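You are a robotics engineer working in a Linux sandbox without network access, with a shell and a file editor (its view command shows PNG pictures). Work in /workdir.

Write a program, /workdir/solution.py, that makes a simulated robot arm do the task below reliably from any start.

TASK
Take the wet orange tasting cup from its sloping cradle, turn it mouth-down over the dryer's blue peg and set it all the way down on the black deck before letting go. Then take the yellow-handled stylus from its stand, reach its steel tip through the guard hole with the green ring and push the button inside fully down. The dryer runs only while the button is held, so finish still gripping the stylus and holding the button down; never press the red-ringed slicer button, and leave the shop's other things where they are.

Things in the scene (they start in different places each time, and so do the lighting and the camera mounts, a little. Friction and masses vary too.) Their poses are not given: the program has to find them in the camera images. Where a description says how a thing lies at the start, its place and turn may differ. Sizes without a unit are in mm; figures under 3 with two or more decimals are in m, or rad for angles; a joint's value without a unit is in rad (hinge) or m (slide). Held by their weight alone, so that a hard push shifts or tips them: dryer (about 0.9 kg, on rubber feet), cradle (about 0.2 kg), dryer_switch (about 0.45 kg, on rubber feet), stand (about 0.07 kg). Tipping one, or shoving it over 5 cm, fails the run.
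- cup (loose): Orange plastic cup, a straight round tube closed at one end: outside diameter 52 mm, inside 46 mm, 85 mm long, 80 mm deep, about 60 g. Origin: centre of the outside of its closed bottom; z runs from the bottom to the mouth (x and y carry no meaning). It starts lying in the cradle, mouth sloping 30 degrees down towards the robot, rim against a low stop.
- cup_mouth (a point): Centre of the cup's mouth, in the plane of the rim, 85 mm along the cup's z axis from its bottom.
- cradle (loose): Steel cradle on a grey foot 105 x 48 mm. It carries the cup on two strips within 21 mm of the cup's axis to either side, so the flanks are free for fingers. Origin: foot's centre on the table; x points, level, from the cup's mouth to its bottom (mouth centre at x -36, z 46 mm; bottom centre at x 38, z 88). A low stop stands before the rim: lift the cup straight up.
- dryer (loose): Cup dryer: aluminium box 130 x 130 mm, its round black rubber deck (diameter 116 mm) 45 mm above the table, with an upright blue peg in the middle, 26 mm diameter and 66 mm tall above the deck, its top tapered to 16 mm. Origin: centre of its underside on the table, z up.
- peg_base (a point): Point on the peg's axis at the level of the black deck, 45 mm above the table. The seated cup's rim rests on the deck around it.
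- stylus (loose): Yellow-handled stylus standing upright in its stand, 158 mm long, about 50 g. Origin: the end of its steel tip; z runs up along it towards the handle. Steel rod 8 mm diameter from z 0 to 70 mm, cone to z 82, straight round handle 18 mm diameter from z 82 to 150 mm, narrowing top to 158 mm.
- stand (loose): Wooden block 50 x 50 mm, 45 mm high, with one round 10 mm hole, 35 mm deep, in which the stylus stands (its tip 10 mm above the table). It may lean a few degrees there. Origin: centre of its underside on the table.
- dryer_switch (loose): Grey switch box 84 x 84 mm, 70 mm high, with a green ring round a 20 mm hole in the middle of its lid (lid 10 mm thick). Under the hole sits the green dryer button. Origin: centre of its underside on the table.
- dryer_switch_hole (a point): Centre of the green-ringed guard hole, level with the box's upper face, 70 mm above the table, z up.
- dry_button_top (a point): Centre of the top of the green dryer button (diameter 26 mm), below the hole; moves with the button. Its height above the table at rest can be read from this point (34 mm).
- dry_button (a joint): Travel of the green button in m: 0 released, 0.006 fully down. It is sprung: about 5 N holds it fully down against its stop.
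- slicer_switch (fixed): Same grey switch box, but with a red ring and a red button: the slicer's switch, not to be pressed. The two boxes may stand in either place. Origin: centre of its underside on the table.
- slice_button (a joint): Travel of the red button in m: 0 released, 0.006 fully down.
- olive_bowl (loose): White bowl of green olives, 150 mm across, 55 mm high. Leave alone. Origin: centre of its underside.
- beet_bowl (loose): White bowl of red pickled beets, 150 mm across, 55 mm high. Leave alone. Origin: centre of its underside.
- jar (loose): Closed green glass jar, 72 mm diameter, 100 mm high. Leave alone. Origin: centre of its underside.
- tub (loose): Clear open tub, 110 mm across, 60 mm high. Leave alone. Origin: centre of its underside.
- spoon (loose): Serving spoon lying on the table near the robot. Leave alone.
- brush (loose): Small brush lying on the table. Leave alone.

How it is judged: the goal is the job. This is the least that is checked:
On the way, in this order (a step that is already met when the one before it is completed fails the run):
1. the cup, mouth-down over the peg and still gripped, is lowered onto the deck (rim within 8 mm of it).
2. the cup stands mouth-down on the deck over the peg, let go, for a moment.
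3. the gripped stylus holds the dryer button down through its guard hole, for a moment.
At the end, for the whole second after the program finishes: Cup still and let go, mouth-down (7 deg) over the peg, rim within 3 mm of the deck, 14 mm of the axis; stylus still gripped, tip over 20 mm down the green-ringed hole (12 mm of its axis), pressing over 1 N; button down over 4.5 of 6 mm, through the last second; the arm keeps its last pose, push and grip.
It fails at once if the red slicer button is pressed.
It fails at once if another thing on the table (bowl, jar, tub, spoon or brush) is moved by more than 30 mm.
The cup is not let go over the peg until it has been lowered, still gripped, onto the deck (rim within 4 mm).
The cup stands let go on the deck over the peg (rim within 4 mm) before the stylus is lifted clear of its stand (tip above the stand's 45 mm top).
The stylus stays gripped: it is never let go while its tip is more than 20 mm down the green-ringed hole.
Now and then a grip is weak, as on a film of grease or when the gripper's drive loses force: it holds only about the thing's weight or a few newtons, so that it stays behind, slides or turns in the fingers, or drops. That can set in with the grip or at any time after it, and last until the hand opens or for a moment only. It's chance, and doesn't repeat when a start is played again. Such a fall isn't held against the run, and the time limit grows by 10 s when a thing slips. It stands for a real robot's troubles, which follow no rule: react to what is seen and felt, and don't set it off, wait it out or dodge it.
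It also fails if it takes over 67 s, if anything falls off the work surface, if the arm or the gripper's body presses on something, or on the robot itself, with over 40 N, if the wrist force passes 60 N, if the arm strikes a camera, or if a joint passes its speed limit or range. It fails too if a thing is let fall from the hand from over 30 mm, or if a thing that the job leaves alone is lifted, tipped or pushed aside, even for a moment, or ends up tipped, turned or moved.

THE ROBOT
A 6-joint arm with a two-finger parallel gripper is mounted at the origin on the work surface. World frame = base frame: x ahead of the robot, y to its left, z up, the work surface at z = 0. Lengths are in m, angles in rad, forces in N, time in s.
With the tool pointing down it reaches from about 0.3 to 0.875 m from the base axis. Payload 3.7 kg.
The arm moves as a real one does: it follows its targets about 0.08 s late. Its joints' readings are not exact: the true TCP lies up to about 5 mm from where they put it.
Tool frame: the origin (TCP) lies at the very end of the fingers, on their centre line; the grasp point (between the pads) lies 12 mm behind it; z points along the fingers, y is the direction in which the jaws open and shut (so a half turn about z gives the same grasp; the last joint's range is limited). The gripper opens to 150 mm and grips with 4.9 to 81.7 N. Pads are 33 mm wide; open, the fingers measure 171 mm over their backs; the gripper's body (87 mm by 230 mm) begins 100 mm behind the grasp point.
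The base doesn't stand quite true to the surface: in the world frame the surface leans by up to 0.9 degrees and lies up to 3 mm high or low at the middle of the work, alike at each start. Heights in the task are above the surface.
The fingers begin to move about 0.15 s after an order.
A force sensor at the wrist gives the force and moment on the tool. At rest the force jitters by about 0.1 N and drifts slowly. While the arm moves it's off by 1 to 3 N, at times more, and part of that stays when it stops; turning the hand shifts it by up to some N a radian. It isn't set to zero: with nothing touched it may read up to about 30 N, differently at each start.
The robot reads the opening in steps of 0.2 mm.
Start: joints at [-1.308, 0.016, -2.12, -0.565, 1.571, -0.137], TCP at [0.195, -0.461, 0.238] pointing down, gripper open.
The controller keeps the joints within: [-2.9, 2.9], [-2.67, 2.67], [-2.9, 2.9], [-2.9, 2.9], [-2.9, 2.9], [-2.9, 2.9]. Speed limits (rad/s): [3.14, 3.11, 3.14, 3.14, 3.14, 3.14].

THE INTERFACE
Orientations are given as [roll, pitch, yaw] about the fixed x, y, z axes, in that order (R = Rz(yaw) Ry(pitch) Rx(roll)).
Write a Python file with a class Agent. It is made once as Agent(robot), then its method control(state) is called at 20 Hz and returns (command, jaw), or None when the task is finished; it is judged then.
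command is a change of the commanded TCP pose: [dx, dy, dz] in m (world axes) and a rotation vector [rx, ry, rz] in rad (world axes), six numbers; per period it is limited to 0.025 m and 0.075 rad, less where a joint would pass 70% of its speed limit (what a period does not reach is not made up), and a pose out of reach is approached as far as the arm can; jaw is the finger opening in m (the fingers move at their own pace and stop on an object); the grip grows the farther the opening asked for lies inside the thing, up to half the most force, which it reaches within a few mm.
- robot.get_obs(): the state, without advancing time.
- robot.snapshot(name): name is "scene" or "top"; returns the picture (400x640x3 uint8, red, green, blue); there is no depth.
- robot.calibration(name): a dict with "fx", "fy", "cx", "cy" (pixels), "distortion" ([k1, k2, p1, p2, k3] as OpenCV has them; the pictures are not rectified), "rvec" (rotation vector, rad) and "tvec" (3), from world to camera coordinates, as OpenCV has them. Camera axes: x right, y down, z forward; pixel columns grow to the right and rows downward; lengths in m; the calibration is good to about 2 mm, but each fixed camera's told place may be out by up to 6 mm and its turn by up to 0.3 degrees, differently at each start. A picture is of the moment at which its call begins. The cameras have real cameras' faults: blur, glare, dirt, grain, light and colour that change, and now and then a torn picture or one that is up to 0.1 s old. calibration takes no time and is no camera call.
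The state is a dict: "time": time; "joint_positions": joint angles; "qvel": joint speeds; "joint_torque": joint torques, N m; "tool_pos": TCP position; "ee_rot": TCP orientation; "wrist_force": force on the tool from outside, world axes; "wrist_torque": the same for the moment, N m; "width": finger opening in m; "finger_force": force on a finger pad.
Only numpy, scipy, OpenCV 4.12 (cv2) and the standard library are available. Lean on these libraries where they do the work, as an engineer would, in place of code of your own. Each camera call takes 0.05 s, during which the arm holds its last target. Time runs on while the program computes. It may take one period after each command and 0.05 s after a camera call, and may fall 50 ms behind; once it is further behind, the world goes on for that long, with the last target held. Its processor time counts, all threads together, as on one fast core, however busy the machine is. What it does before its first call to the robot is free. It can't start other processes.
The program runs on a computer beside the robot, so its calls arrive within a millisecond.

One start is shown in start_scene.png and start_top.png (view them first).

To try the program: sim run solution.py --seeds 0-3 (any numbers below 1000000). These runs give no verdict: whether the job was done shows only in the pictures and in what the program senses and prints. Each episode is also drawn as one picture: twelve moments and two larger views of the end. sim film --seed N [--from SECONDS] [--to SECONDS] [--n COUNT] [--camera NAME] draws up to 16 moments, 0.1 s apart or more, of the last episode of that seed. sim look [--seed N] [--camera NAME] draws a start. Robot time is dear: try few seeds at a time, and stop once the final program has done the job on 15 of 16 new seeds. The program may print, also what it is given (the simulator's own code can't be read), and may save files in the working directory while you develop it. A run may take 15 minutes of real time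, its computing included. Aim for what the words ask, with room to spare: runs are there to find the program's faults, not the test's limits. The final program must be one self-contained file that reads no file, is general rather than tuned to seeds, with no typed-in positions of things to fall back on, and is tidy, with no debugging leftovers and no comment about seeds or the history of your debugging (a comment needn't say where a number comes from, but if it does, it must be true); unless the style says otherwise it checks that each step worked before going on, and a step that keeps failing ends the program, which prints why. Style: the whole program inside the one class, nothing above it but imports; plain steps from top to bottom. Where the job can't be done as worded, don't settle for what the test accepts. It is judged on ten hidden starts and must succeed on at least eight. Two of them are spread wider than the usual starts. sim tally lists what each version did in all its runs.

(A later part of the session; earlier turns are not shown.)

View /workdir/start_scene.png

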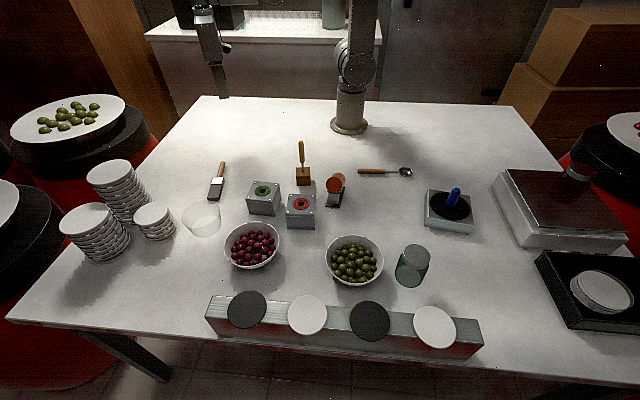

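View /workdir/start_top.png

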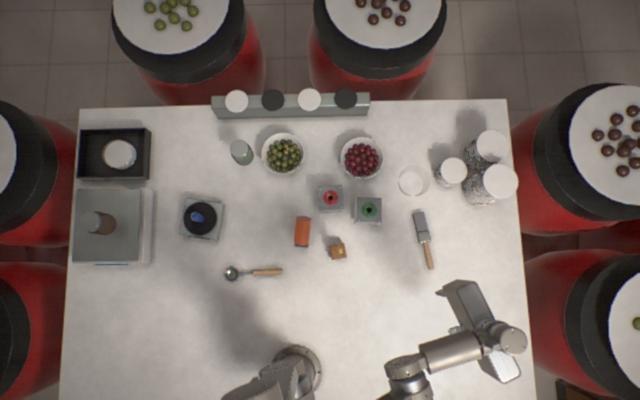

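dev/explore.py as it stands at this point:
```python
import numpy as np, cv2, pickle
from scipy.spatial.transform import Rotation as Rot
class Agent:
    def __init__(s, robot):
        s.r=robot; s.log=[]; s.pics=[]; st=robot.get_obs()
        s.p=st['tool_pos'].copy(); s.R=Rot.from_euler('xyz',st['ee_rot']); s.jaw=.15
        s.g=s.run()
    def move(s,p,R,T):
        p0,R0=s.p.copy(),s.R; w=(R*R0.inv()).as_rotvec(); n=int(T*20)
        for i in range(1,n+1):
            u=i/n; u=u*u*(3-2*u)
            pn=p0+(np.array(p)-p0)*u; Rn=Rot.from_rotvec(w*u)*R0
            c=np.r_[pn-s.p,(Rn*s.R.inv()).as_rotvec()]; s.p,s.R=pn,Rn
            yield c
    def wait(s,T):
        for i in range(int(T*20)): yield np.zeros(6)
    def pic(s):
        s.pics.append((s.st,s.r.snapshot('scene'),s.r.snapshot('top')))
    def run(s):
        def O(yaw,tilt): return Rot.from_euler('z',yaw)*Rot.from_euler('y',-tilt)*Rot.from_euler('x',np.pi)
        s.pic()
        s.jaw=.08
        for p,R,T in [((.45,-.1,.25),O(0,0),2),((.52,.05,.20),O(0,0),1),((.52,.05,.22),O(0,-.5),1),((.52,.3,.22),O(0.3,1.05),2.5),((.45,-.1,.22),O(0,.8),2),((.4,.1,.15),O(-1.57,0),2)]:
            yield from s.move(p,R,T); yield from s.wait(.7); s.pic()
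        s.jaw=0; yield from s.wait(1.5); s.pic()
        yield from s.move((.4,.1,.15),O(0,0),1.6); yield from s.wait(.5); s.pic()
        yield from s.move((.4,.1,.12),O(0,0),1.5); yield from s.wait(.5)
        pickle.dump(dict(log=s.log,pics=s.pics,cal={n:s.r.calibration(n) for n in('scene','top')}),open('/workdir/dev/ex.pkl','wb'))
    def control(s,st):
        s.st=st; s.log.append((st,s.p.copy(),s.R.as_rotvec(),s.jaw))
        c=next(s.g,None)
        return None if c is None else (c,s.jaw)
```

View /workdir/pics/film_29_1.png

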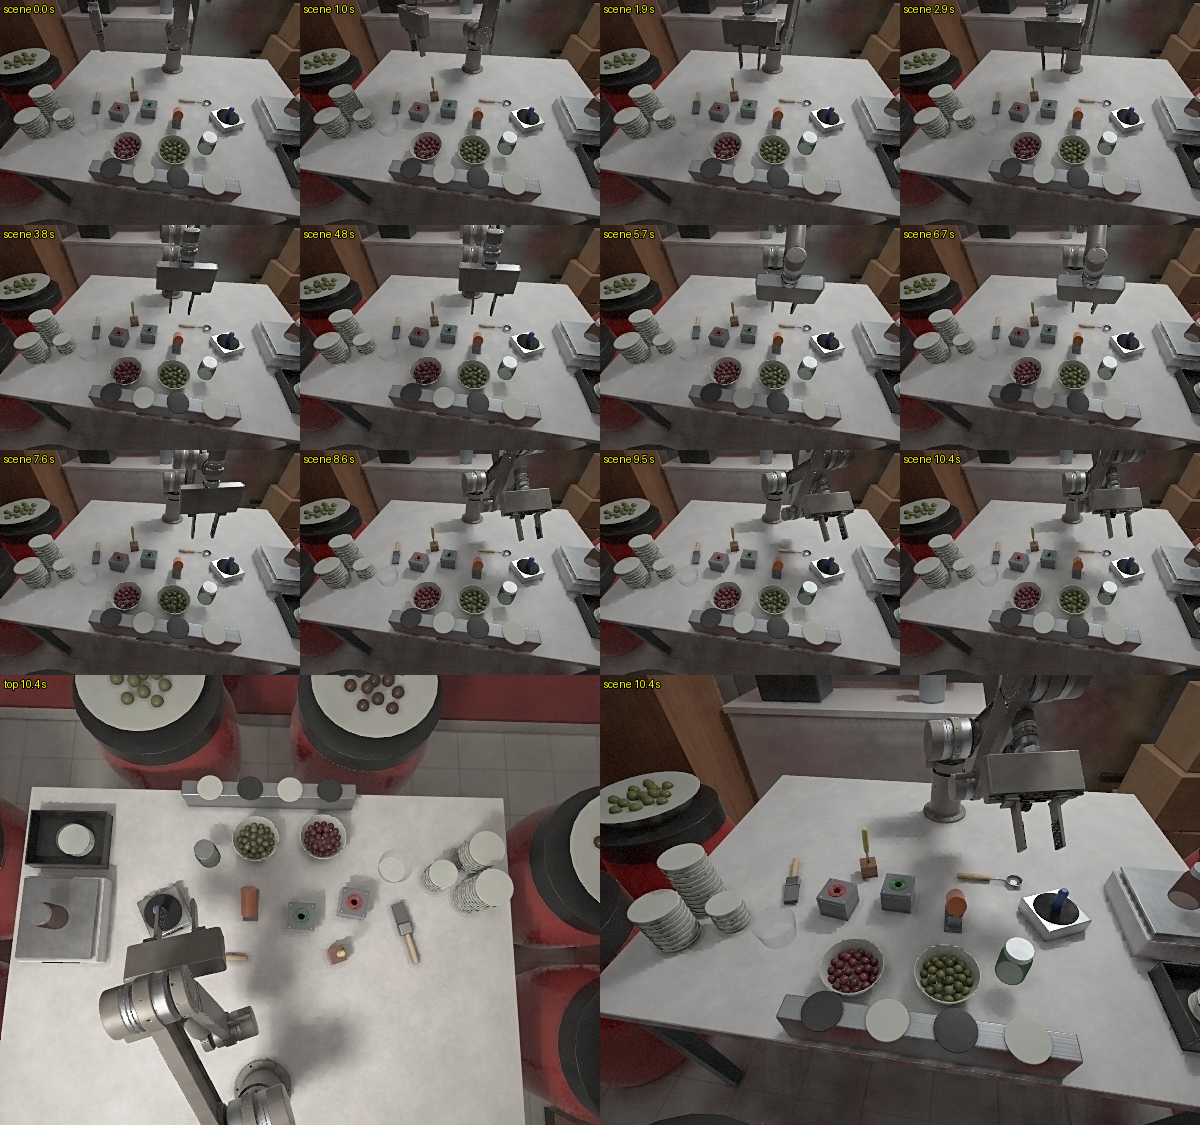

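```bash
cd /workdir; python3 - <<'E'
s=open('dev/explore.py').read()
s=s.replace("[((.45,-.1,.25),O(0,0),2),((.52,.05,.20),O(0,0),1),((.52,.05,.22),O(0,-.5),1),((.52,.3,.22),O(0.3,1.05),2.5),((.45,-.1,.22),O(0,.8),2),((.4,.1,.15),O(-1.57,0),2)]","[((.45,-.1,.25),O(0,0),2),((.52,.05,.20),O(0,-.3),1),((.52,.3,.20),O(0.5,.6),2),((.52,.25,.22),O(1.5,.5),1.5),((.4,.1,.15),O(0,0),2)]")
s=s.replace("        yield from s.move((.4,.1,.15),O(0,0),1.6); yield from s.wait(.5); s.pic()\n","")
s=s.replace("        pickle.dump(","    def dump(s):\n        pickle.dump(").replace("s.r.snapshot('top')))","s.r.snapshot('top'))); s.dump()").replace("yield from s.wait(.5)\n","yield from s.wait(.5); s.pic()\n")
open('dev/explore.py','w').write(s)
E
sim run dev/explore.py --seeds 1; python3 - <<'E'
import pickle,numpy as np,cv2
from scipy.spatial.transform import Rotation as Rot
np.set_printoptions(precision=4,suppress=True,linewidth=200)
d=pickle.load(open('dev/ex.pkl','rb'))
for st,p,r,j in d['log'][::4]:
    print('%.2f'%st['time'],(st['tool_pos']-p)*1000,(Rot.from_euler('xyz',st['ee_rot'])*Rot.from_rotvec(r).inv()).as_rotvec(),st['joint_positions'].round(2),st['wrist_force'].round(2),round(st['width'],4),round(st['finger_force'],1))
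ims=[np.hstack([a,b]) for st,a,b in d['pics'][1:]]
cv2.imwrite('pics/ex.png',np.vstack(ims[1:6])[...,::-1])
E
```

View /workdir/pics/ex.png

```text
seed 1: ran (17.6 s)
  peaks (forces smoothed over 0.04 s; joint_speed as a share of its limit): {'wrist_N': 1.23, 'joint_speed': 0.47}
seed 1 drawn, picture: /workdir/pics/film_30_1.png
1 run
0.00 [0. 0. 0.] [-0.  0.  0.] [-1.31  0.02 -2.12 -0.56  1.57 -0.14] [ 1.02 -6.63 -2.99] 0.15 0.0
0.30 [-4.2646 -6.4395  0.3563] [-0.0013 -0.0003 -0.0188] [-1.3   0.01 -2.13 -0.56  1.57 -0.14] [ 0.45 -7.15 -2.78] 0.1462 0.0
0.50 [ -7.9142 -11.8477   0.2834] [-0.0018 -0.0006 -0.0364] [-1.26 -0.02 -2.16 -0.56  1.57 -0.17] [ 0.78 -5.74 -2.17] 0.1135 0.0
0.70 [-10.709  -15.8565   0.3137] [-0.0021 -0.0008 -0.0499] [-1.18 -0.08 -2.2  -0.55  1.57 -0.21] [ 1.63 -6.5  -4.31] 0.0824 0.0
0.90 [-12.6597 -18.5184   0.3492] [-0.0023 -0.0012 -0.0588] [-1.07 -0.13 -2.24 -0.54  1.57 -0.25] [ 1.37 -5.78 -3.08] 0.08 0.0
1.10 [-13.51   -19.6404   0.4702] [-0.0025 -0.0019 -0.0625] [-0.93 -0.17 -2.27 -0.53  1.57 -0.28] [ 0.13 -5.58 -3.13] 0.08 0.0
1.30 [-13.3239 -19.0578   0.4736] [-0.0023 -0.0024 -0.0607] [-0.78 -0.19 -2.27 -0.52  1.57 -0.3 ] [ 1.44 -5.3  -1.01] 0.08 0.0
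1.50 [-12.4557 -16.5718   0.7568] [-0.0023 -0.0032 -0.0537] [-0.63 -0.18 -2.26 -0.51  1.57 -0.32] [ 2.   -4.83 -3.34] 0.08 0.0
1.70 [-10.396  -12.6631   0.5382] [-0.001  -0.002  -0.0418] [-0.5  -0.16 -2.24 -0.51  1.57 -0.34] [ 1.16 -4.79 -3.52] 0.08 0.0
1.90 [-7.0471 -7.3489  0.4192] [-0.0003 -0.0009 -0.0249] [-0.41 -0.12 -2.21 -0.51  1.57 -0.36] [ 2.72 -3.37 -2.08] 0.08 0.0
2.10 [-1.7672 -1.2393  0.6678] [-0.0002 -0.0014 -0.0041] [-0.37 -0.1  -2.19 -0.52  1.57 -0.37] [ 2.4  -3.34 -2.76] 0.08 0.0
2.30 [-0.2934 -0.1463  0.5777] [-0.0002 -0.0013  0.0005] [-0.37 -0.1  -2.19 -0.52  1.57 -0.37] [ 2.16 -3.92 -3.25] 0.08 0.0
2.50 [-0.048  -0.4515  0.6856] [-0.0004 -0.0016  0.0001] [-0.37 -0.1  -2.19 -0.52  1.57 -0.37] [ 1.87 -4.   -3.1 ] 0.08 0.0
2.70 [ 0.0564 -0.5404  0.6247] [-0.0003 -0.0015 -0.    ] [-0.37 -0.1  -2.19 -0.52  1.57 -0.37] [ 1.67 -3.84 -3.04] 0.08 0.0
3.00 [-1.2065 -4.3657  2.0696] [-0.0004 -0.0097 -0.0008] [-0.37 -0.1  -2.18 -0.52  1.57 -0.37] [ 0.82 -4.87 -2.62] 0.08 0.0
3.20 [ -5.4718 -13.6324   5.3296] [-0.0004 -0.0275 -0.0029] [-0.31 -0.06 -2.15 -0.48  1.56 -0.31] [ 2.73 -4.59 -3.96] 0.08 0.0
3.40 [ -6.898  -16.8862   6.4587] [ 0.0005 -0.0352 -0.001 ] [-0.22  0.03 -2.06 -0.4   1.55 -0.21] [ 2.42 -4.98 -2.94] 0.08 0.0
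3.60 [ -5.9674 -15.2475   5.6898] [-0.0001 -0.0321  0.0008] [-0.12  0.13 -1.94 -0.3   1.55 -0.12] [ 2.37 -4.12 -5.23] 0.08 0.0
3.80 [-2.5761 -8.1853  2.8973] [-0.0001 -0.0184  0.0019] [-0.05  0.23 -1.83 -0.21  1.56 -0.05] [ 3.76 -3.57 -3.88] 0.08 0.0
4.00 [ 0.7215 -0.2474 -0.1982] [-0.0003 -0.0014  0.0018] [-0.03  0.26 -1.79 -0.18  1.56 -0.03] [ 2.26 -3.61 -3.91] 0.08 0.0
4.20 [ 0.3648 -0.3655  0.7185] [-0.0004 -0.0021  0.0006] [-0.03  0.26 -1.79 -0.18  1.56 -0.03] [ 2.28 -4.23 -3.78] 0.08 0.0
4.40 [ 0.2152 -0.5498  0.8127] [-0.0003 -0.002   0.0001] [-0.03  0.26 -1.79 -0.18  1.56 -0.03] [ 2.19 -4.14 -3.73] 0.08 0.0
4.60 [ 0.1819 -0.5574  0.7947] [-0.0002 -0.0019  0.    ] [-0.03  0.26 -1.79 -0.18  1.56 -0.03] [ 2.46 -4.06 -4.08] 0.08 0.0
4.90 [ 0.2721 -5.2496  0.5377] [-0.0037  0.0122 -0.0093] [-0.03  0.25 -1.8  -0.19  1.56 -0.03] [ 2.44 -4.5  -3.61] 0.08 0.0
5.10 [ 0.2103 -9.1191  0.5041] [-0.0072  0.0263 -0.0166] [-0.01  0.23 -1.86 -0.28  1.58 -0.04] [ 2.51 -3.7  -3.92] 0.08 0.0
5.30 [  0.2035 -12.0276   0.6892] [-0.0098  0.0365 -0.0221] [ 0.03  0.19 -1.95 -0.43  1.6  -0.05] [ 1.92 -4.83 -2.94] 0.08 0.0
5.50 [  0.214  -13.8709   0.9067] [-0.0114  0.0428 -0.0255] [ 0.08  0.16 -2.07 -0.63  1.62 -0.06] [ 1.83 -4.73 -2.84] 0.08 0.0
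5.70 [  0.2722 -14.627    1.842 ] [-0.0118  0.044  -0.0269] [ 0.14  0.16 -2.19 -0.88  1.63 -0.07] [ 1.04 -4.17 -3.46] 0.08 0.0
5.90 [  0.3119 -14.271    2.5361] [-0.011   0.042  -0.0262] [ 0.2   0.2  -2.3  -1.16  1.65 -0.08] [ 0.39 -3.1  -2.67] 0.08 0.0
6.10 [  0.1419 -12.8722   2.2893] [-0.0096  0.0381 -0.0235] [ 0.26  0.28 -2.38 -1.45  1.65 -0.09] [ 0.46 -3.15 -1.92] 0.08 0.0
6.30 [ -0.12   -10.133    1.7208] [-0.0067  0.0313 -0.0182] [ 0.31  0.38 -2.43 -1.71  1.65 -0.09] [ 0.95 -3.74 -2.76] 0.08 0.0
6.50 [-0.2454 -6.5227  1.0139] [-0.0039  0.0203 -0.0114] [ 0.35  0.48 -2.45 -1.9   1.65 -0.1 ] [ 0.37 -4.03 -2.56] 0.08 0.0
6.70 [-0.3172 -1.8004  0.4596] [ 0.      0.0049 -0.0025] [ 0.37  0.53 -2.45 -2.    1.64 -0.1 ] [-0.7  -4.36 -1.9 ] 0.08 0.0
6.90 [ 0.0169 -0.7093  1.0913] [ 0.0011 -0.0015 -0.0005] [ 0.38  0.53 -2.45 -2.01  1.64 -0.1 ] [ 0.13 -3.69 -2.13] 0.08 0.0
7.10 [ 0.0874 -0.7501  1.2416] [ 0.001  -0.0021 -0.0005] [ 0.38  0.53 -2.45 -2.01  1.64 -0.1 ] [ 0.29 -3.81 -2.12] 0.08 0.0
7.30 [ 0.0512 -0.7799  0.8337] [ 0.0007 -0.0015 -0.0005] [ 0.38  0.53 -2.45 -2.01  1.64 -0.1 ] [ 0.06 -3.96 -2.33] 0.08 0.0
7.60 [-0.0356  0.2925  0.3835] [ 0.0009 -0.0027 -0.0089] [ 0.38  0.54 -2.45 -2.01  1.64 -0.11] [ 0.08 -3.51 -2.09] 0.08 0.0
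7.80 [-0.0464  2.9303 -0.9489] [ 0.0035 -0.0036 -0.0362] [ 0.35  0.52 -2.45 -1.99  1.69 -0.18] [-0.68 -3.65 -1.01] 0.08 0.0
8.00 [-0.5535  3.4217 -2.199 ] [ 0.0044 -0.0027 -0.0576] [ 0.3   0.48 -2.45 -1.9   1.78 -0.35] [-0.75 -2.92 -1.66] 0.08 0.0
8.20 [-0.5571  3.4777 -2.6657] [ 0.005  -0.0026 -0.0689] [ 0.23  0.41 -2.43 -1.74  1.89 -0.58] [-0.15 -2.18 -2.88] 0.08 0.0
8.40 [-0.2448  3.1939 -2.1681] [ 0.0054 -0.0036 -0.0698] [ 0.17  0.32 -2.38 -1.5   1.98 -0.83] [ 0.31 -3.64 -1.57] 0.08 0.0
8.60 [ 0.1766  2.6041 -1.1211] [ 0.0053 -0.0047 -0.0602] [ 0.13  0.25 -2.31 -1.24  2.04 -1.08] [-1.1  -2.35 -2.75] 0.08 0.0
8.80 [ 0.5376  1.6484 -0.1289] [ 0.0042 -0.0044 -0.04  ] [ 0.11  0.22 -2.23 -1.03  2.06 -1.27] [-0.51 -3.9  -2.31] 0.08 0.0
9.00 [0.7855 0.2107 0.6972] [ 0.002  -0.0028 -0.0094] [ 0.1   0.2  -2.19 -0.92  2.06 -1.37] [-0.55 -3.73 -2.13] 0.08 0.0
9.20 [ 0.0348 -0.2368  0.1342] [0.0013 0.     0.0003] [ 0.09  0.2  -2.18 -0.91  2.06 -1.38] [-0.72 -3.39 -2.02] 0.08 0.0
9.40 [-0.0186 -0.3859  0.3227] [0.0014 0.     0.0002] [ 0.09  0.2  -2.18 -0.9   2.06 -1.38] [-0.81 -3.44 -2.21] 0.08 0.0
9.60 [-0.0015 -0.5066  0.4597] [ 0.0015 -0.     -0.    ] [ 0.09  0.2  -2.18 -0.9   2.06 -1.38] [-0.62 -3.4  -1.92] 0.08 0.0
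9.90 [0.8413 0.4921 1.0979] [ 0.0043 -0.0022  0.0087] [ 0.09  0.2  -2.18 -0.9   2.06 -1.38] [-0.69 -3.39 -1.85] 0.08 0.0
10.10 [3.2803 3.0818 2.4474] [ 0.0105 -0.0094  0.0338] [ 0.09  0.19 -2.21 -0.93  2.05 -1.32] [ 0.33 -3.16 -2.18] 0.08 0.0
10.30 [4.7721 5.1631 3.2695] [ 0.0157 -0.0148  0.0546] [ 0.09  0.17 -2.26 -0.98  2.01 -1.2 ] [ 1.26 -4.22 -1.84] 0.08 0.0
10.50 [5.7642 6.6145 3.825 ] [ 0.0192 -0.0186  0.0691] [ 0.09  0.15 -2.33 -1.04  1.95 -1.02] [ 0.82 -3.43 -2.7 ] 0.08 0.0
10.70 [6.4967 6.878  4.1206] [ 0.0212 -0.0208  0.076 ] [ 0.09  0.11 -2.39 -1.08  1.87 -0.82] [ 0.12 -3.63 -1.3 ] 0.08 0.0
10.90 [6.7086 6.8506 4.2892] [ 0.0215 -0.0219  0.0773] [ 0.09  0.08 -2.44 -1.09  1.79 -0.6 ] [ 0.62 -2.6  -1.61] 0.08 0.0
11.10 [6.781  6.5128 4.6356] [ 0.0203 -0.0231  0.0728] [ 0.09  0.05 -2.48 -1.08  1.71 -0.39] [ 0.68 -3.65 -1.93] 0.08 0.0
11.30 [5.7106 6.117  4.1906] [ 0.0174 -0.0205  0.0635] [ 0.09  0.03 -2.5  -1.03  1.65 -0.2 ] [ 0.82 -2.48 -2.44] 0.08 0.0
11.50 [4.3561 4.4208 3.4384] [ 0.0126 -0.0161  0.0464] [ 0.09  0.01 -2.5  -0.99  1.61 -0.05] [ 1.44 -4.07 -3.31] 0.08 0.0
11.70 [2.4781 1.9409 2.3338] [ 0.0063 -0.0098  0.0226] [ 0.08  0.   -2.51 -0.95  1.58  0.05] [ 1.4  -4.21 -3.68] 0.08 0.0
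11.90 [ 0.5291 -0.3517  1.0455] [ 0.0005 -0.003   0.0012] [ 0.08 -0.   -2.51 -0.94  1.57  0.08] [ 1.93 -3.89 -2.74] 0.08 0.0
12.10 [ 0.3397 -0.4896  0.8927] [ 0.     -0.0024  0.    ] [ 0.08 -0.   -2.51 -0.94  1.57  0.08] [ 2.11 -4.02 -3.13] 0.08 0.0
12.30 [ 0.2847 -0.5218  0.8454] [-0.0001 -0.0022 -0.    ] [ 0.08 -0.   -2.51 -0.94  1.57  0.08] [ 2.06 -3.82 -2.81] 0.08 0.0
12.50 [ 0.1603 -0.5396  0.7507] [-0.0002 -0.0019 -0.    ] [ 0.08 -0.   -2.51 -0.94  1.57  0.08] [ 2.14 -3.99 -3.  ] 0.08 0.0
12.80 [ 0.1527 -0.5453  0.7468] [-0.0002 -0.0019 -0.0001] [ 0.08 -0.   -2.51 -0.94  1.57  0.08] [ 2.22 -4.06 -2.67] 0.0761 0.0
13.00 [ 0.1478 -0.5446  0.7432] [-0.0002 -0.0018 -0.0001] [ 0.08 -0.   -2.51 -0.94  1.57  0.08] [ 2.09 -4.29 -2.81] 0.0434 0.0
13.20 [ 0.1527 -0.5464  0.7462] [-0.0002 -0.0019 -0.0001] [ 0.08 -0.   -2.51 -0.94  1.57  0.08] [ 1.93 -4.39 -2.74] 0.0081 0.0
13.40 [ 0.1438 -0.5503  0.7391] [-0.0002 -0.0018 -0.0001] [ 0.08 -0.   -2.51 -0.94  1.57  0.08] [ 1.99 -4.16 -2.65] 0.0004 0.0
13.60 [ 0.1498 -0.5515  0.7429] [-0.0002 -0.0018 -0.0001] [ 0.08 -0.   -2.51 -0.94  1.57  0.08] [ 2.05 -4.07 -2.65] 0.0004 0.0
13.80 [ 0.1438 -0.5457  0.7369] [-0.0002 -0.0018 -0.    ] [ 0.08 -0.   -2.51 -0.94  1.57  0.08] [ 2.01 -3.99 -2.68] 0.0004 0.0
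14.00 [ 0.1457 -0.5481  0.7413] [-0.0002 -0.0018 -0.    ] [ 0.08 -0.   -2.51 -0.94  1.57  0.08] [ 2.18 -4.07 -2.73] 0.0004 0.0
14.30 [ 0.068  -0.553   0.9634] [-0.0002 -0.0014 -0.0001] [ 0.08 -0.   -2.51 -0.94  1.57  0.08] [ 2.07 -4.16 -2.71] 0.0004 0.0
14.50 [-0.1119 -0.5682  1.7016] [-0.0003 -0.0008 -0.0001] [ 0.08  0.01 -2.51 -0.95  1.57  0.08] [ 1.68 -3.52 -3.41] 0.0004 0.0
14.70 [-0.0013 -0.5592  2.281 ] [-0.0003 -0.0011 -0.0001] [ 0.08  0.02 -2.52 -0.97  1.57  0.08] [ 2.51 -4.03 -2.89] 0.0004 0.0
14.90 [ 0.0481 -0.5572  2.5759] [-0.0002 -0.0012 -0.0001] [ 0.08  0.04 -2.53 -1.    1.57  0.08] [ 1.99 -4.12 -2.91] 0.0004 0.0
15.10 [ 0.0711 -0.5574  2.5805] [-0.0002 -0.0013 -0.0001] [ 0.08  0.06 -2.54 -1.03  1.57  0.08] [ 1.83 -4.85 -2.63] 0.0004 0.0
15.30 [ 0.0715 -0.554   2.2775] [-0.0002 -0.0013 -0.    ] [ 0.08  0.08 -2.55 -1.06  1.57  0.08] [ 1.57 -3.72 -3.38] 0.0004 0.0
15.50 [ 0.0766 -0.5546  1.6781] [-0.0002 -0.0013 -0.0001] [ 0.08  0.1  -2.56 -1.08  1.57  0.08] [ 2.2  -4.23 -3.19] 0.0004 0.0
15.70 [ 0.0651 -0.5543  0.7742] [-0.0002 -0.0012 -0.0001] [ 0.08  0.11 -2.56 -1.1   1.57  0.08] [ 1.83 -4.51 -3.32] 0.0004 0.0
15.90 [ 0.1629 -0.5469  0.6378] [-0.0002 -0.0016 -0.    ] [ 0.08  0.11 -2.56 -1.1   1.57  0.08] [ 1.94 -4.02 -2.88] 0.0004 0.0
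16.10 [ 0.1628 -0.5447  0.64  ] [-0.0002 -0.0016 -0.    ] [ 0.08  0.11 -2.56 -1.1   1.57  0.08] [ 1.98 -3.98 -2.85] 0.0004 0.0
```

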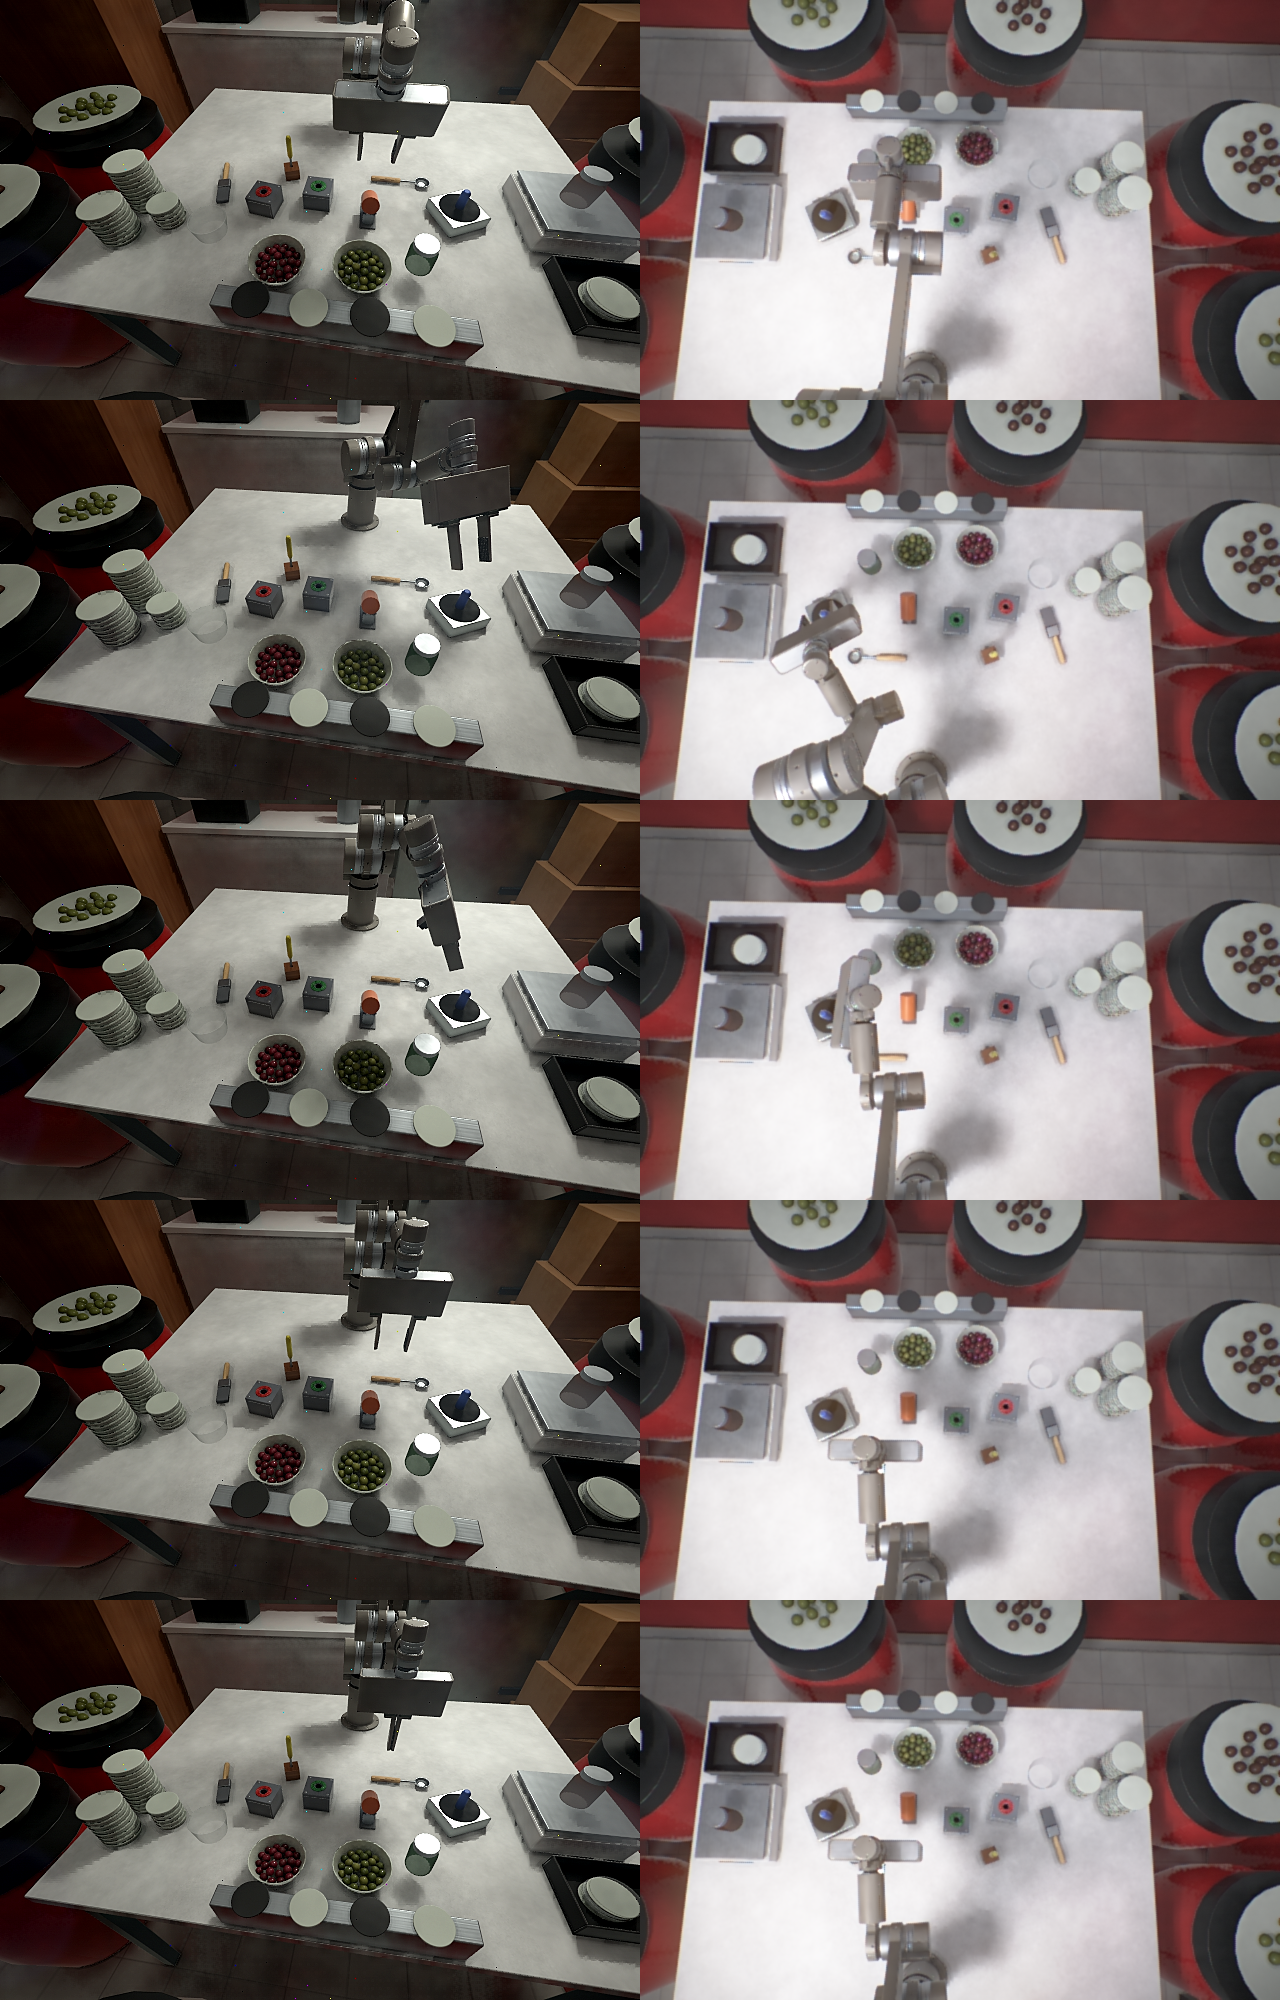

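```bash
cd /workdir; cat > dev/kin.py <<'E'
import pickle,numpy as np
from scipy.spatial.transform import Rotation as Rot
np.set_printoptions(precision=4,suppress=True,linewidth=200)
d=pickle.load(open('dev/ex.pkl','rb'))
Q=np.array([l[0]['joint_positions'] for l in d['log']]);P=np.array([l[0]['tool_pos'] for l in d['log']]);RR=Rot.from_euler('xyz',[l[0]['ee_rot'] for l in d['log']])
def rots(q):
    R1=Rot.from_euler('z',q[0]);R2=R1*Rot.from_euler('y',q[1]);R3=R2*Rot.from_euler('y',-q[2]);R4=R3*Rot.from_euler('y',q[3])
    return R1,R2,R3,R4
import itertools
for s5,s6,o in itertools.product((1,-1),(1,-1),(0,np.pi)):
    e=[]
    for q,R in zip(Q[::10],RR[::10]):
        R4=rots(q)[3];R5=R4*Rot.from_euler('z',s5*(q[4]-np.pi/2));R6=R5*Rot.from_euler('y',np.pi/2)*Rot.from_euler('z',s6*q[5]+o)
        e.append((R6.inv()*R).magnitude())
    print(s5,s6,o,np.max(e))
    if np.max(e)<.01: best=s5,s6,o
s5,s6,o=best
A=[]
for q in Q:
    R1,R2,R3,R4=rots(q);R5=R4*Rot.from_euler('z',s5*(q[4]-np.pi/2))
    A.append(np.c_[[0,0,1],R1.apply([0,1,0]),R2.apply([0,0,1]),R3.apply([0,0,1]),R4.apply([0,0,1]),R5.apply([1,0,0])])
A=np.vstack(A);x=np.linalg.lstsq(A,P.ravel(),rcond=None)[0];print(x,np.abs(A@x-P.ravel()).max())
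E
python3 dev/kin.py
python3 - <<'E'
import pickle,glob,cv2,numpy as np
fs=sorted(glob.glob('data/g*.pkl'));print(len(fs))
for n,sl in(('scene',np.s_[120:260,200:500]),('top',np.s_[160:300,150:450])):
    ims=[pickle.load(open(f,'rb'))['img'][n][0][sl] for f in fs[4:28]]
    cv2.imwrite(f'pics/all_{n}.png',cv2.resize(np.vstack([np.hstack(ims[i:i+4]) for i in range(0,24,4)])[...,::-1],None,fx=1.6,fy=1.6,interpolation=cv2.INTER_CUBIC))
E
```

View /workdir/pics/all_scene.png

View /workdir/pics/all_top.png

```text
1 1 0 3.141592653589793
1 1 3.141592653589793 8.35242987490953e-16
1 -1 0 3.0821589084820458
1 -1 3.141592653589793 2.7661166619780957
-1 1 0 3.141592653589793
-1 1 3.141592653589793 0.9880484529473215
-1 -1 0 3.082161310575328
-1 -1 3.141592653589793 2.8114529075172054
[0.2746 0.0682 0.4156 0.3268 0.2126 0.2768] 8.881784197001252e-16
28
```

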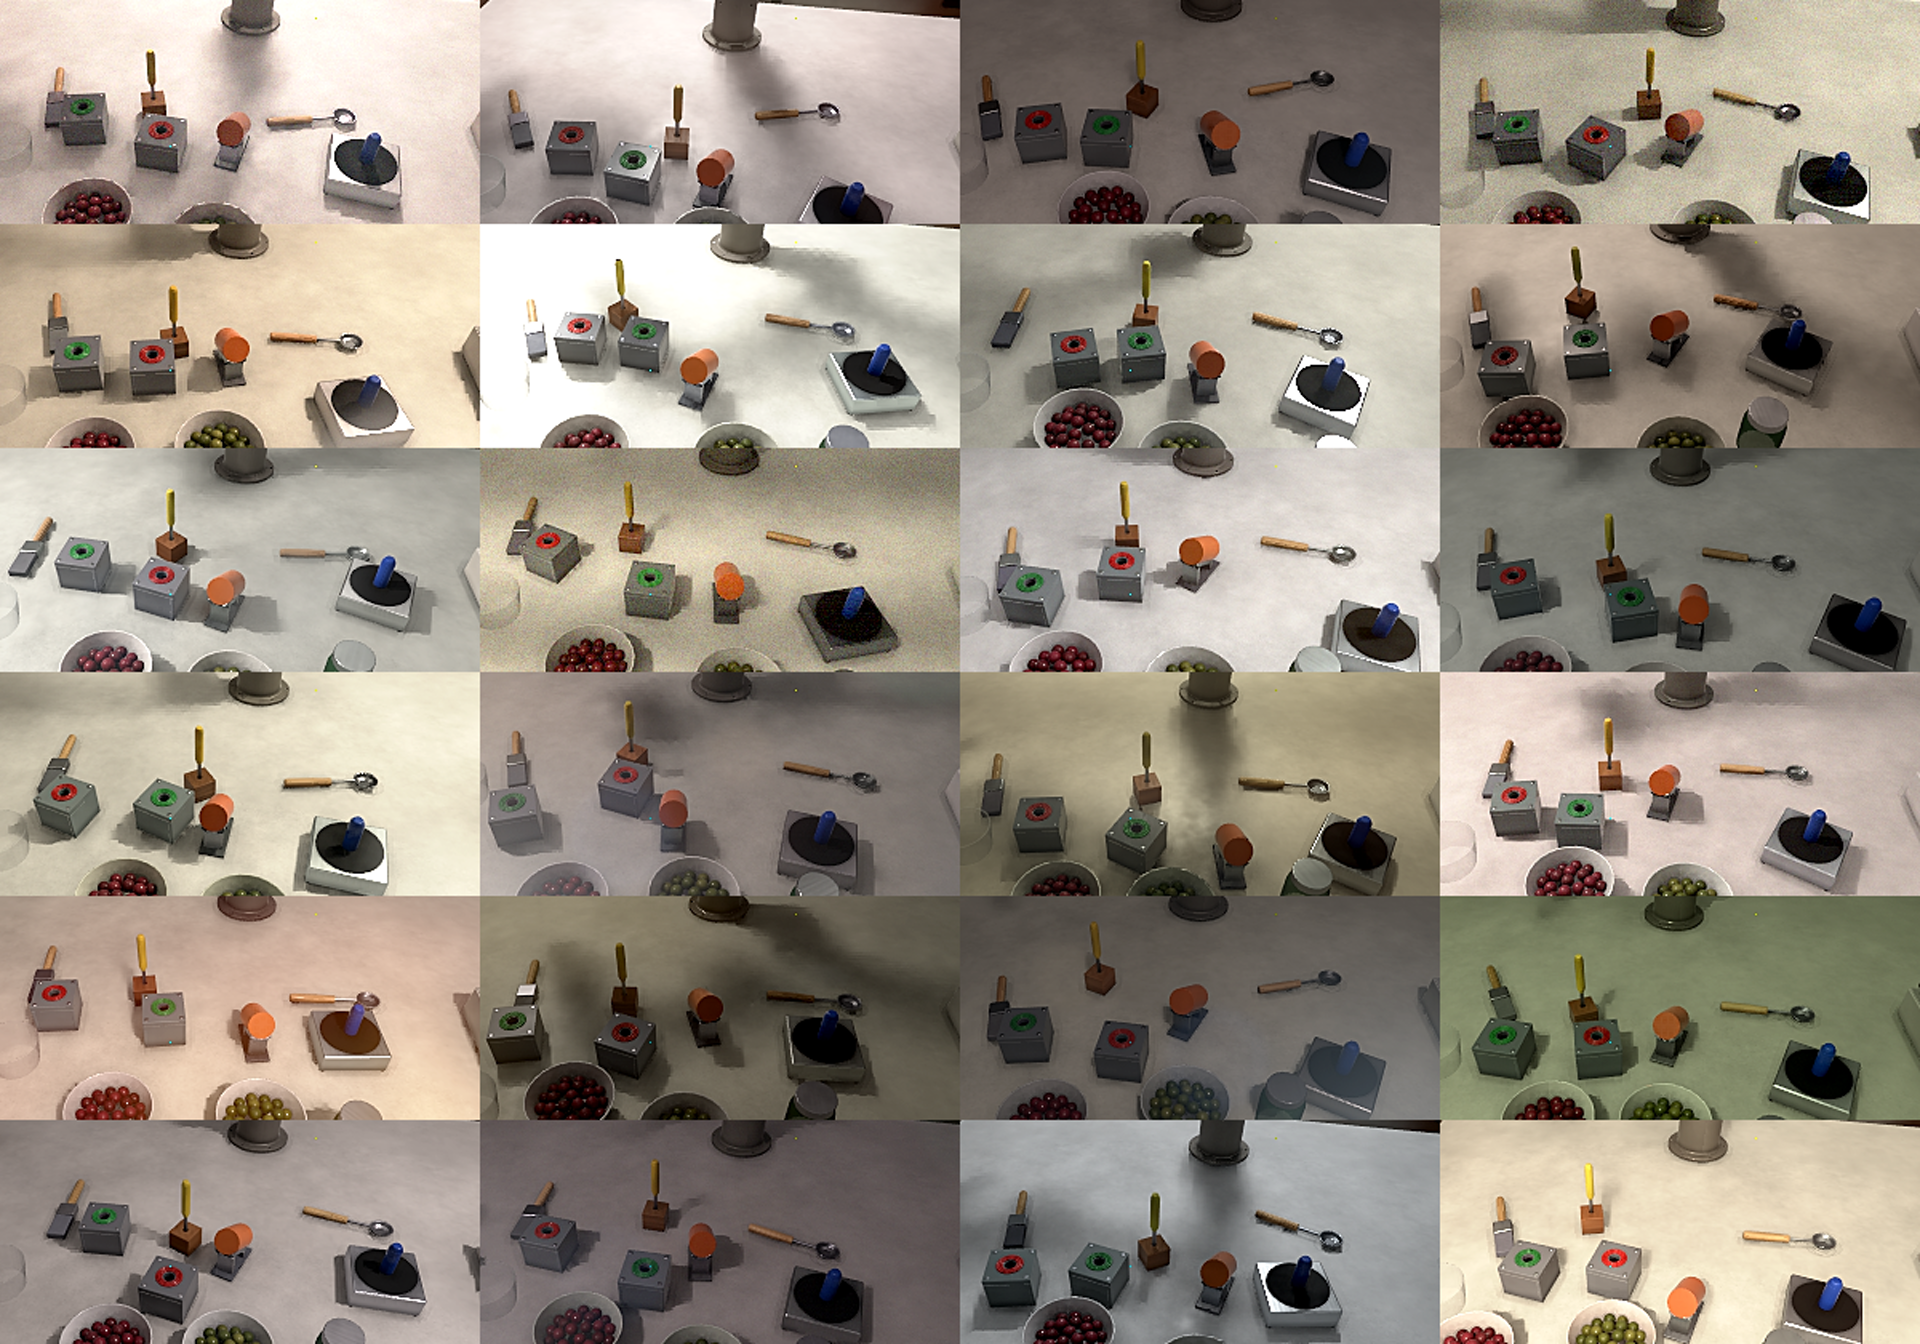

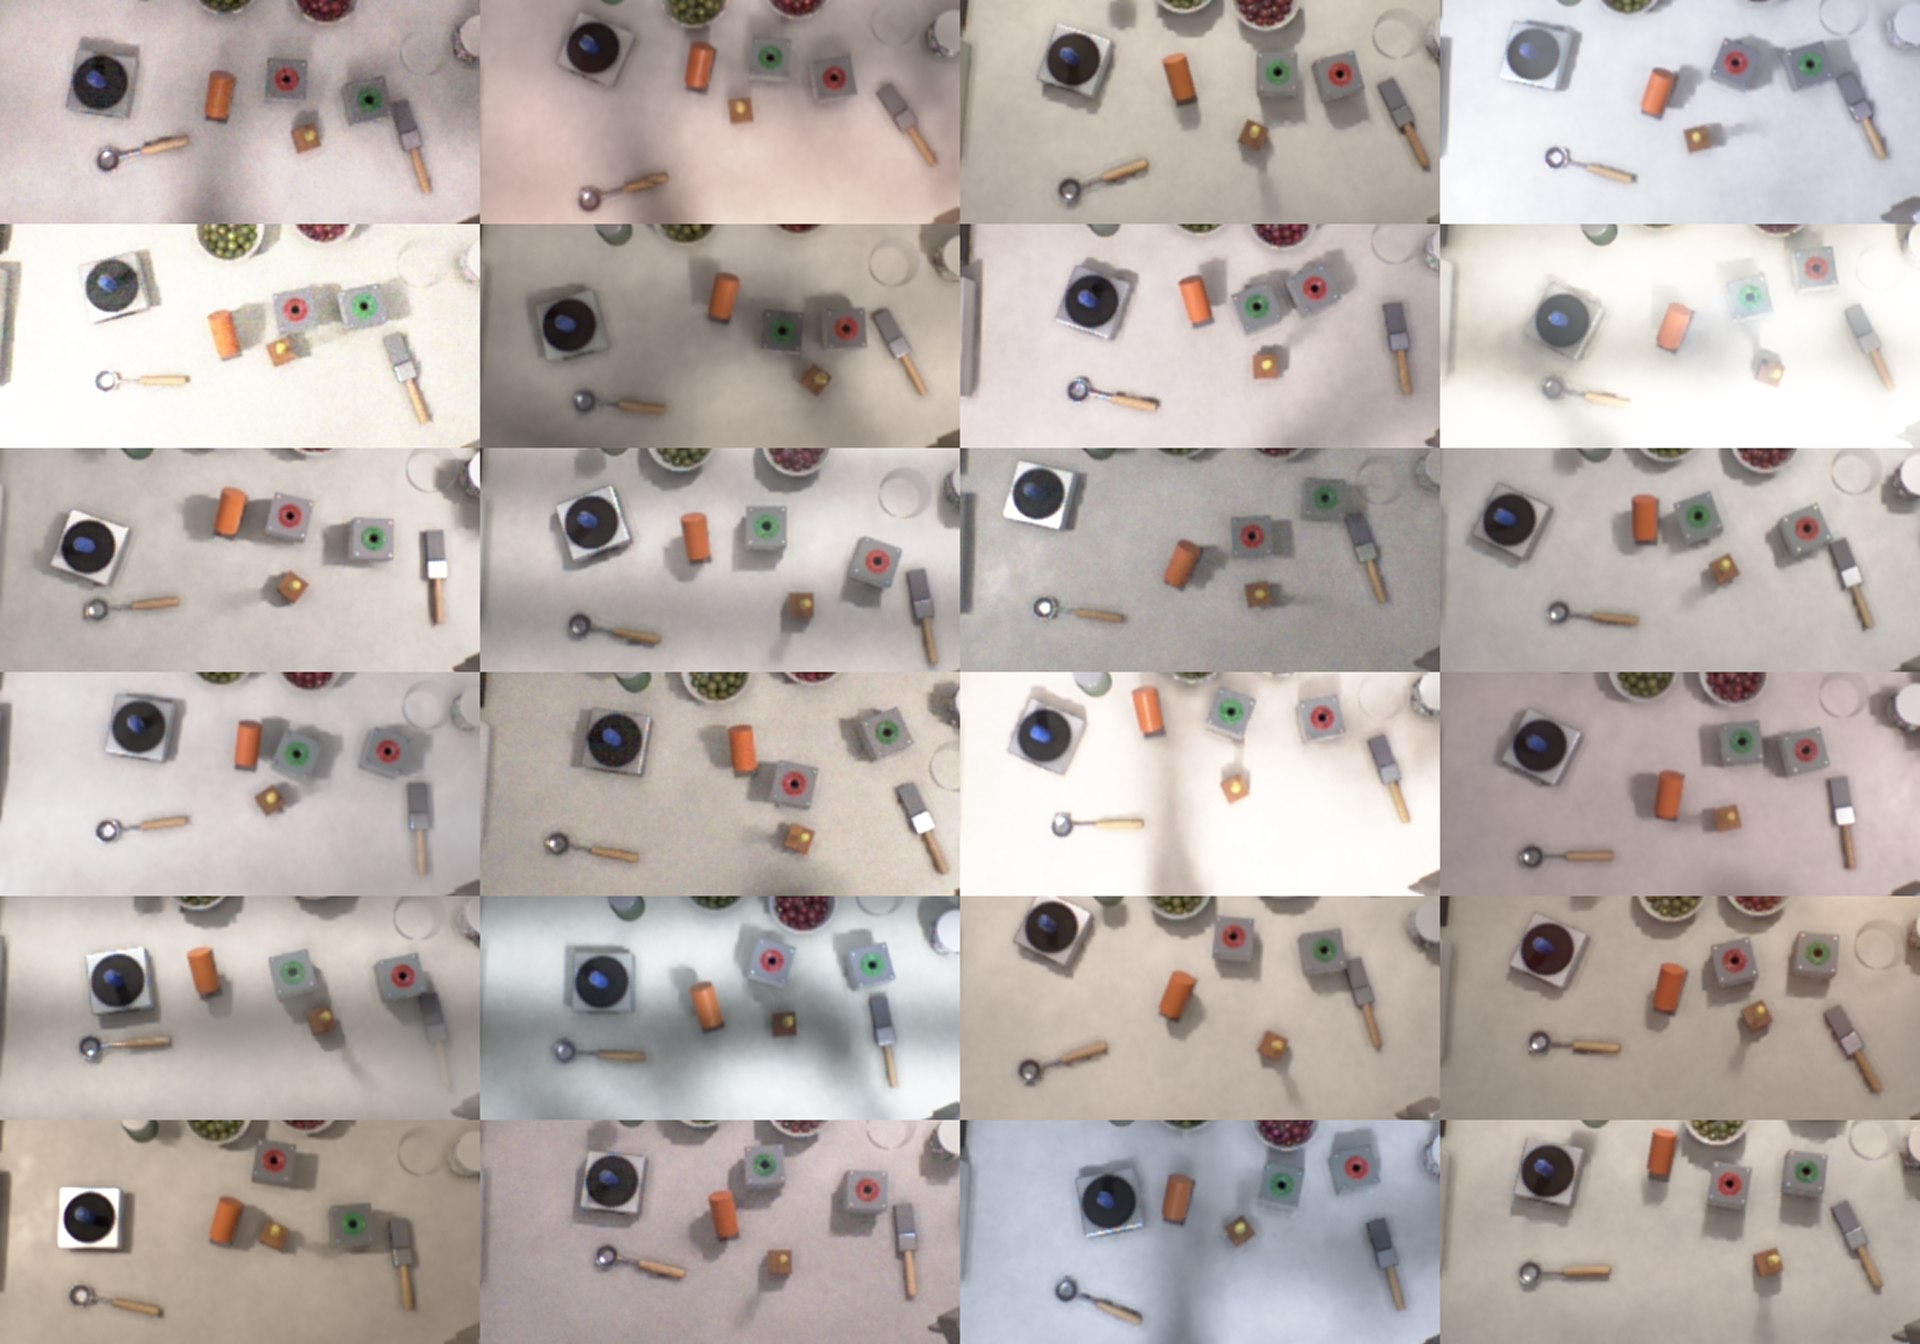

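```bash
cd /workdir; cat > dev/fz.py <<'E'
import pickle,numpy as np,cv2
from scipy.spatial.transform import Rotation as Rot
d=pickle.load(open('dev/ex.pkl','rb'));c=d['cal']['scene']
K=np.array([[c['fx'],0,c['cx']],[0,c['fy'],c['cy']],[0,0,1]])
pr=lambda P:cv2.projectPoints(np.array(P,float).reshape(-1,3),c['rvec'],c['tvec'],K,c['distortion'])[0][:,0]
out=[]
for st,a,b in d['pics'][1:7]:
    R=Rot.from_euler('xyz',st['ee_rot']);p=st['tool_pos'];u,v=pr(p)[0].astype(int);x0,y0=u-35,v-55
    im=cv2.resize(a[y0:y0+70,x0:x0+70],None,fx=8,fy=8,interpolation=cv2.INTER_CUBIC)
    for s in(1,-1):
        for x in(-.0165,.0165):
            for y in(0,.0105):
                for z in(0,-.07):
                    q=(pr(p+R.apply([x,s*(st['width']/2+y),z]))[0]-[x0,y0]+.5)*8
                    cv2.circle(im,tuple(q.astype(int)),2,(255,0,0),-1)
    out.append(im)
cv2.imwrite('pics/fz.png',np.vstack([np.hstack(out[:3]),np.hstack(out[3:])])[...,::-1])
E
python3 dev/fz.py
```

View /workdir/pics/fz.png

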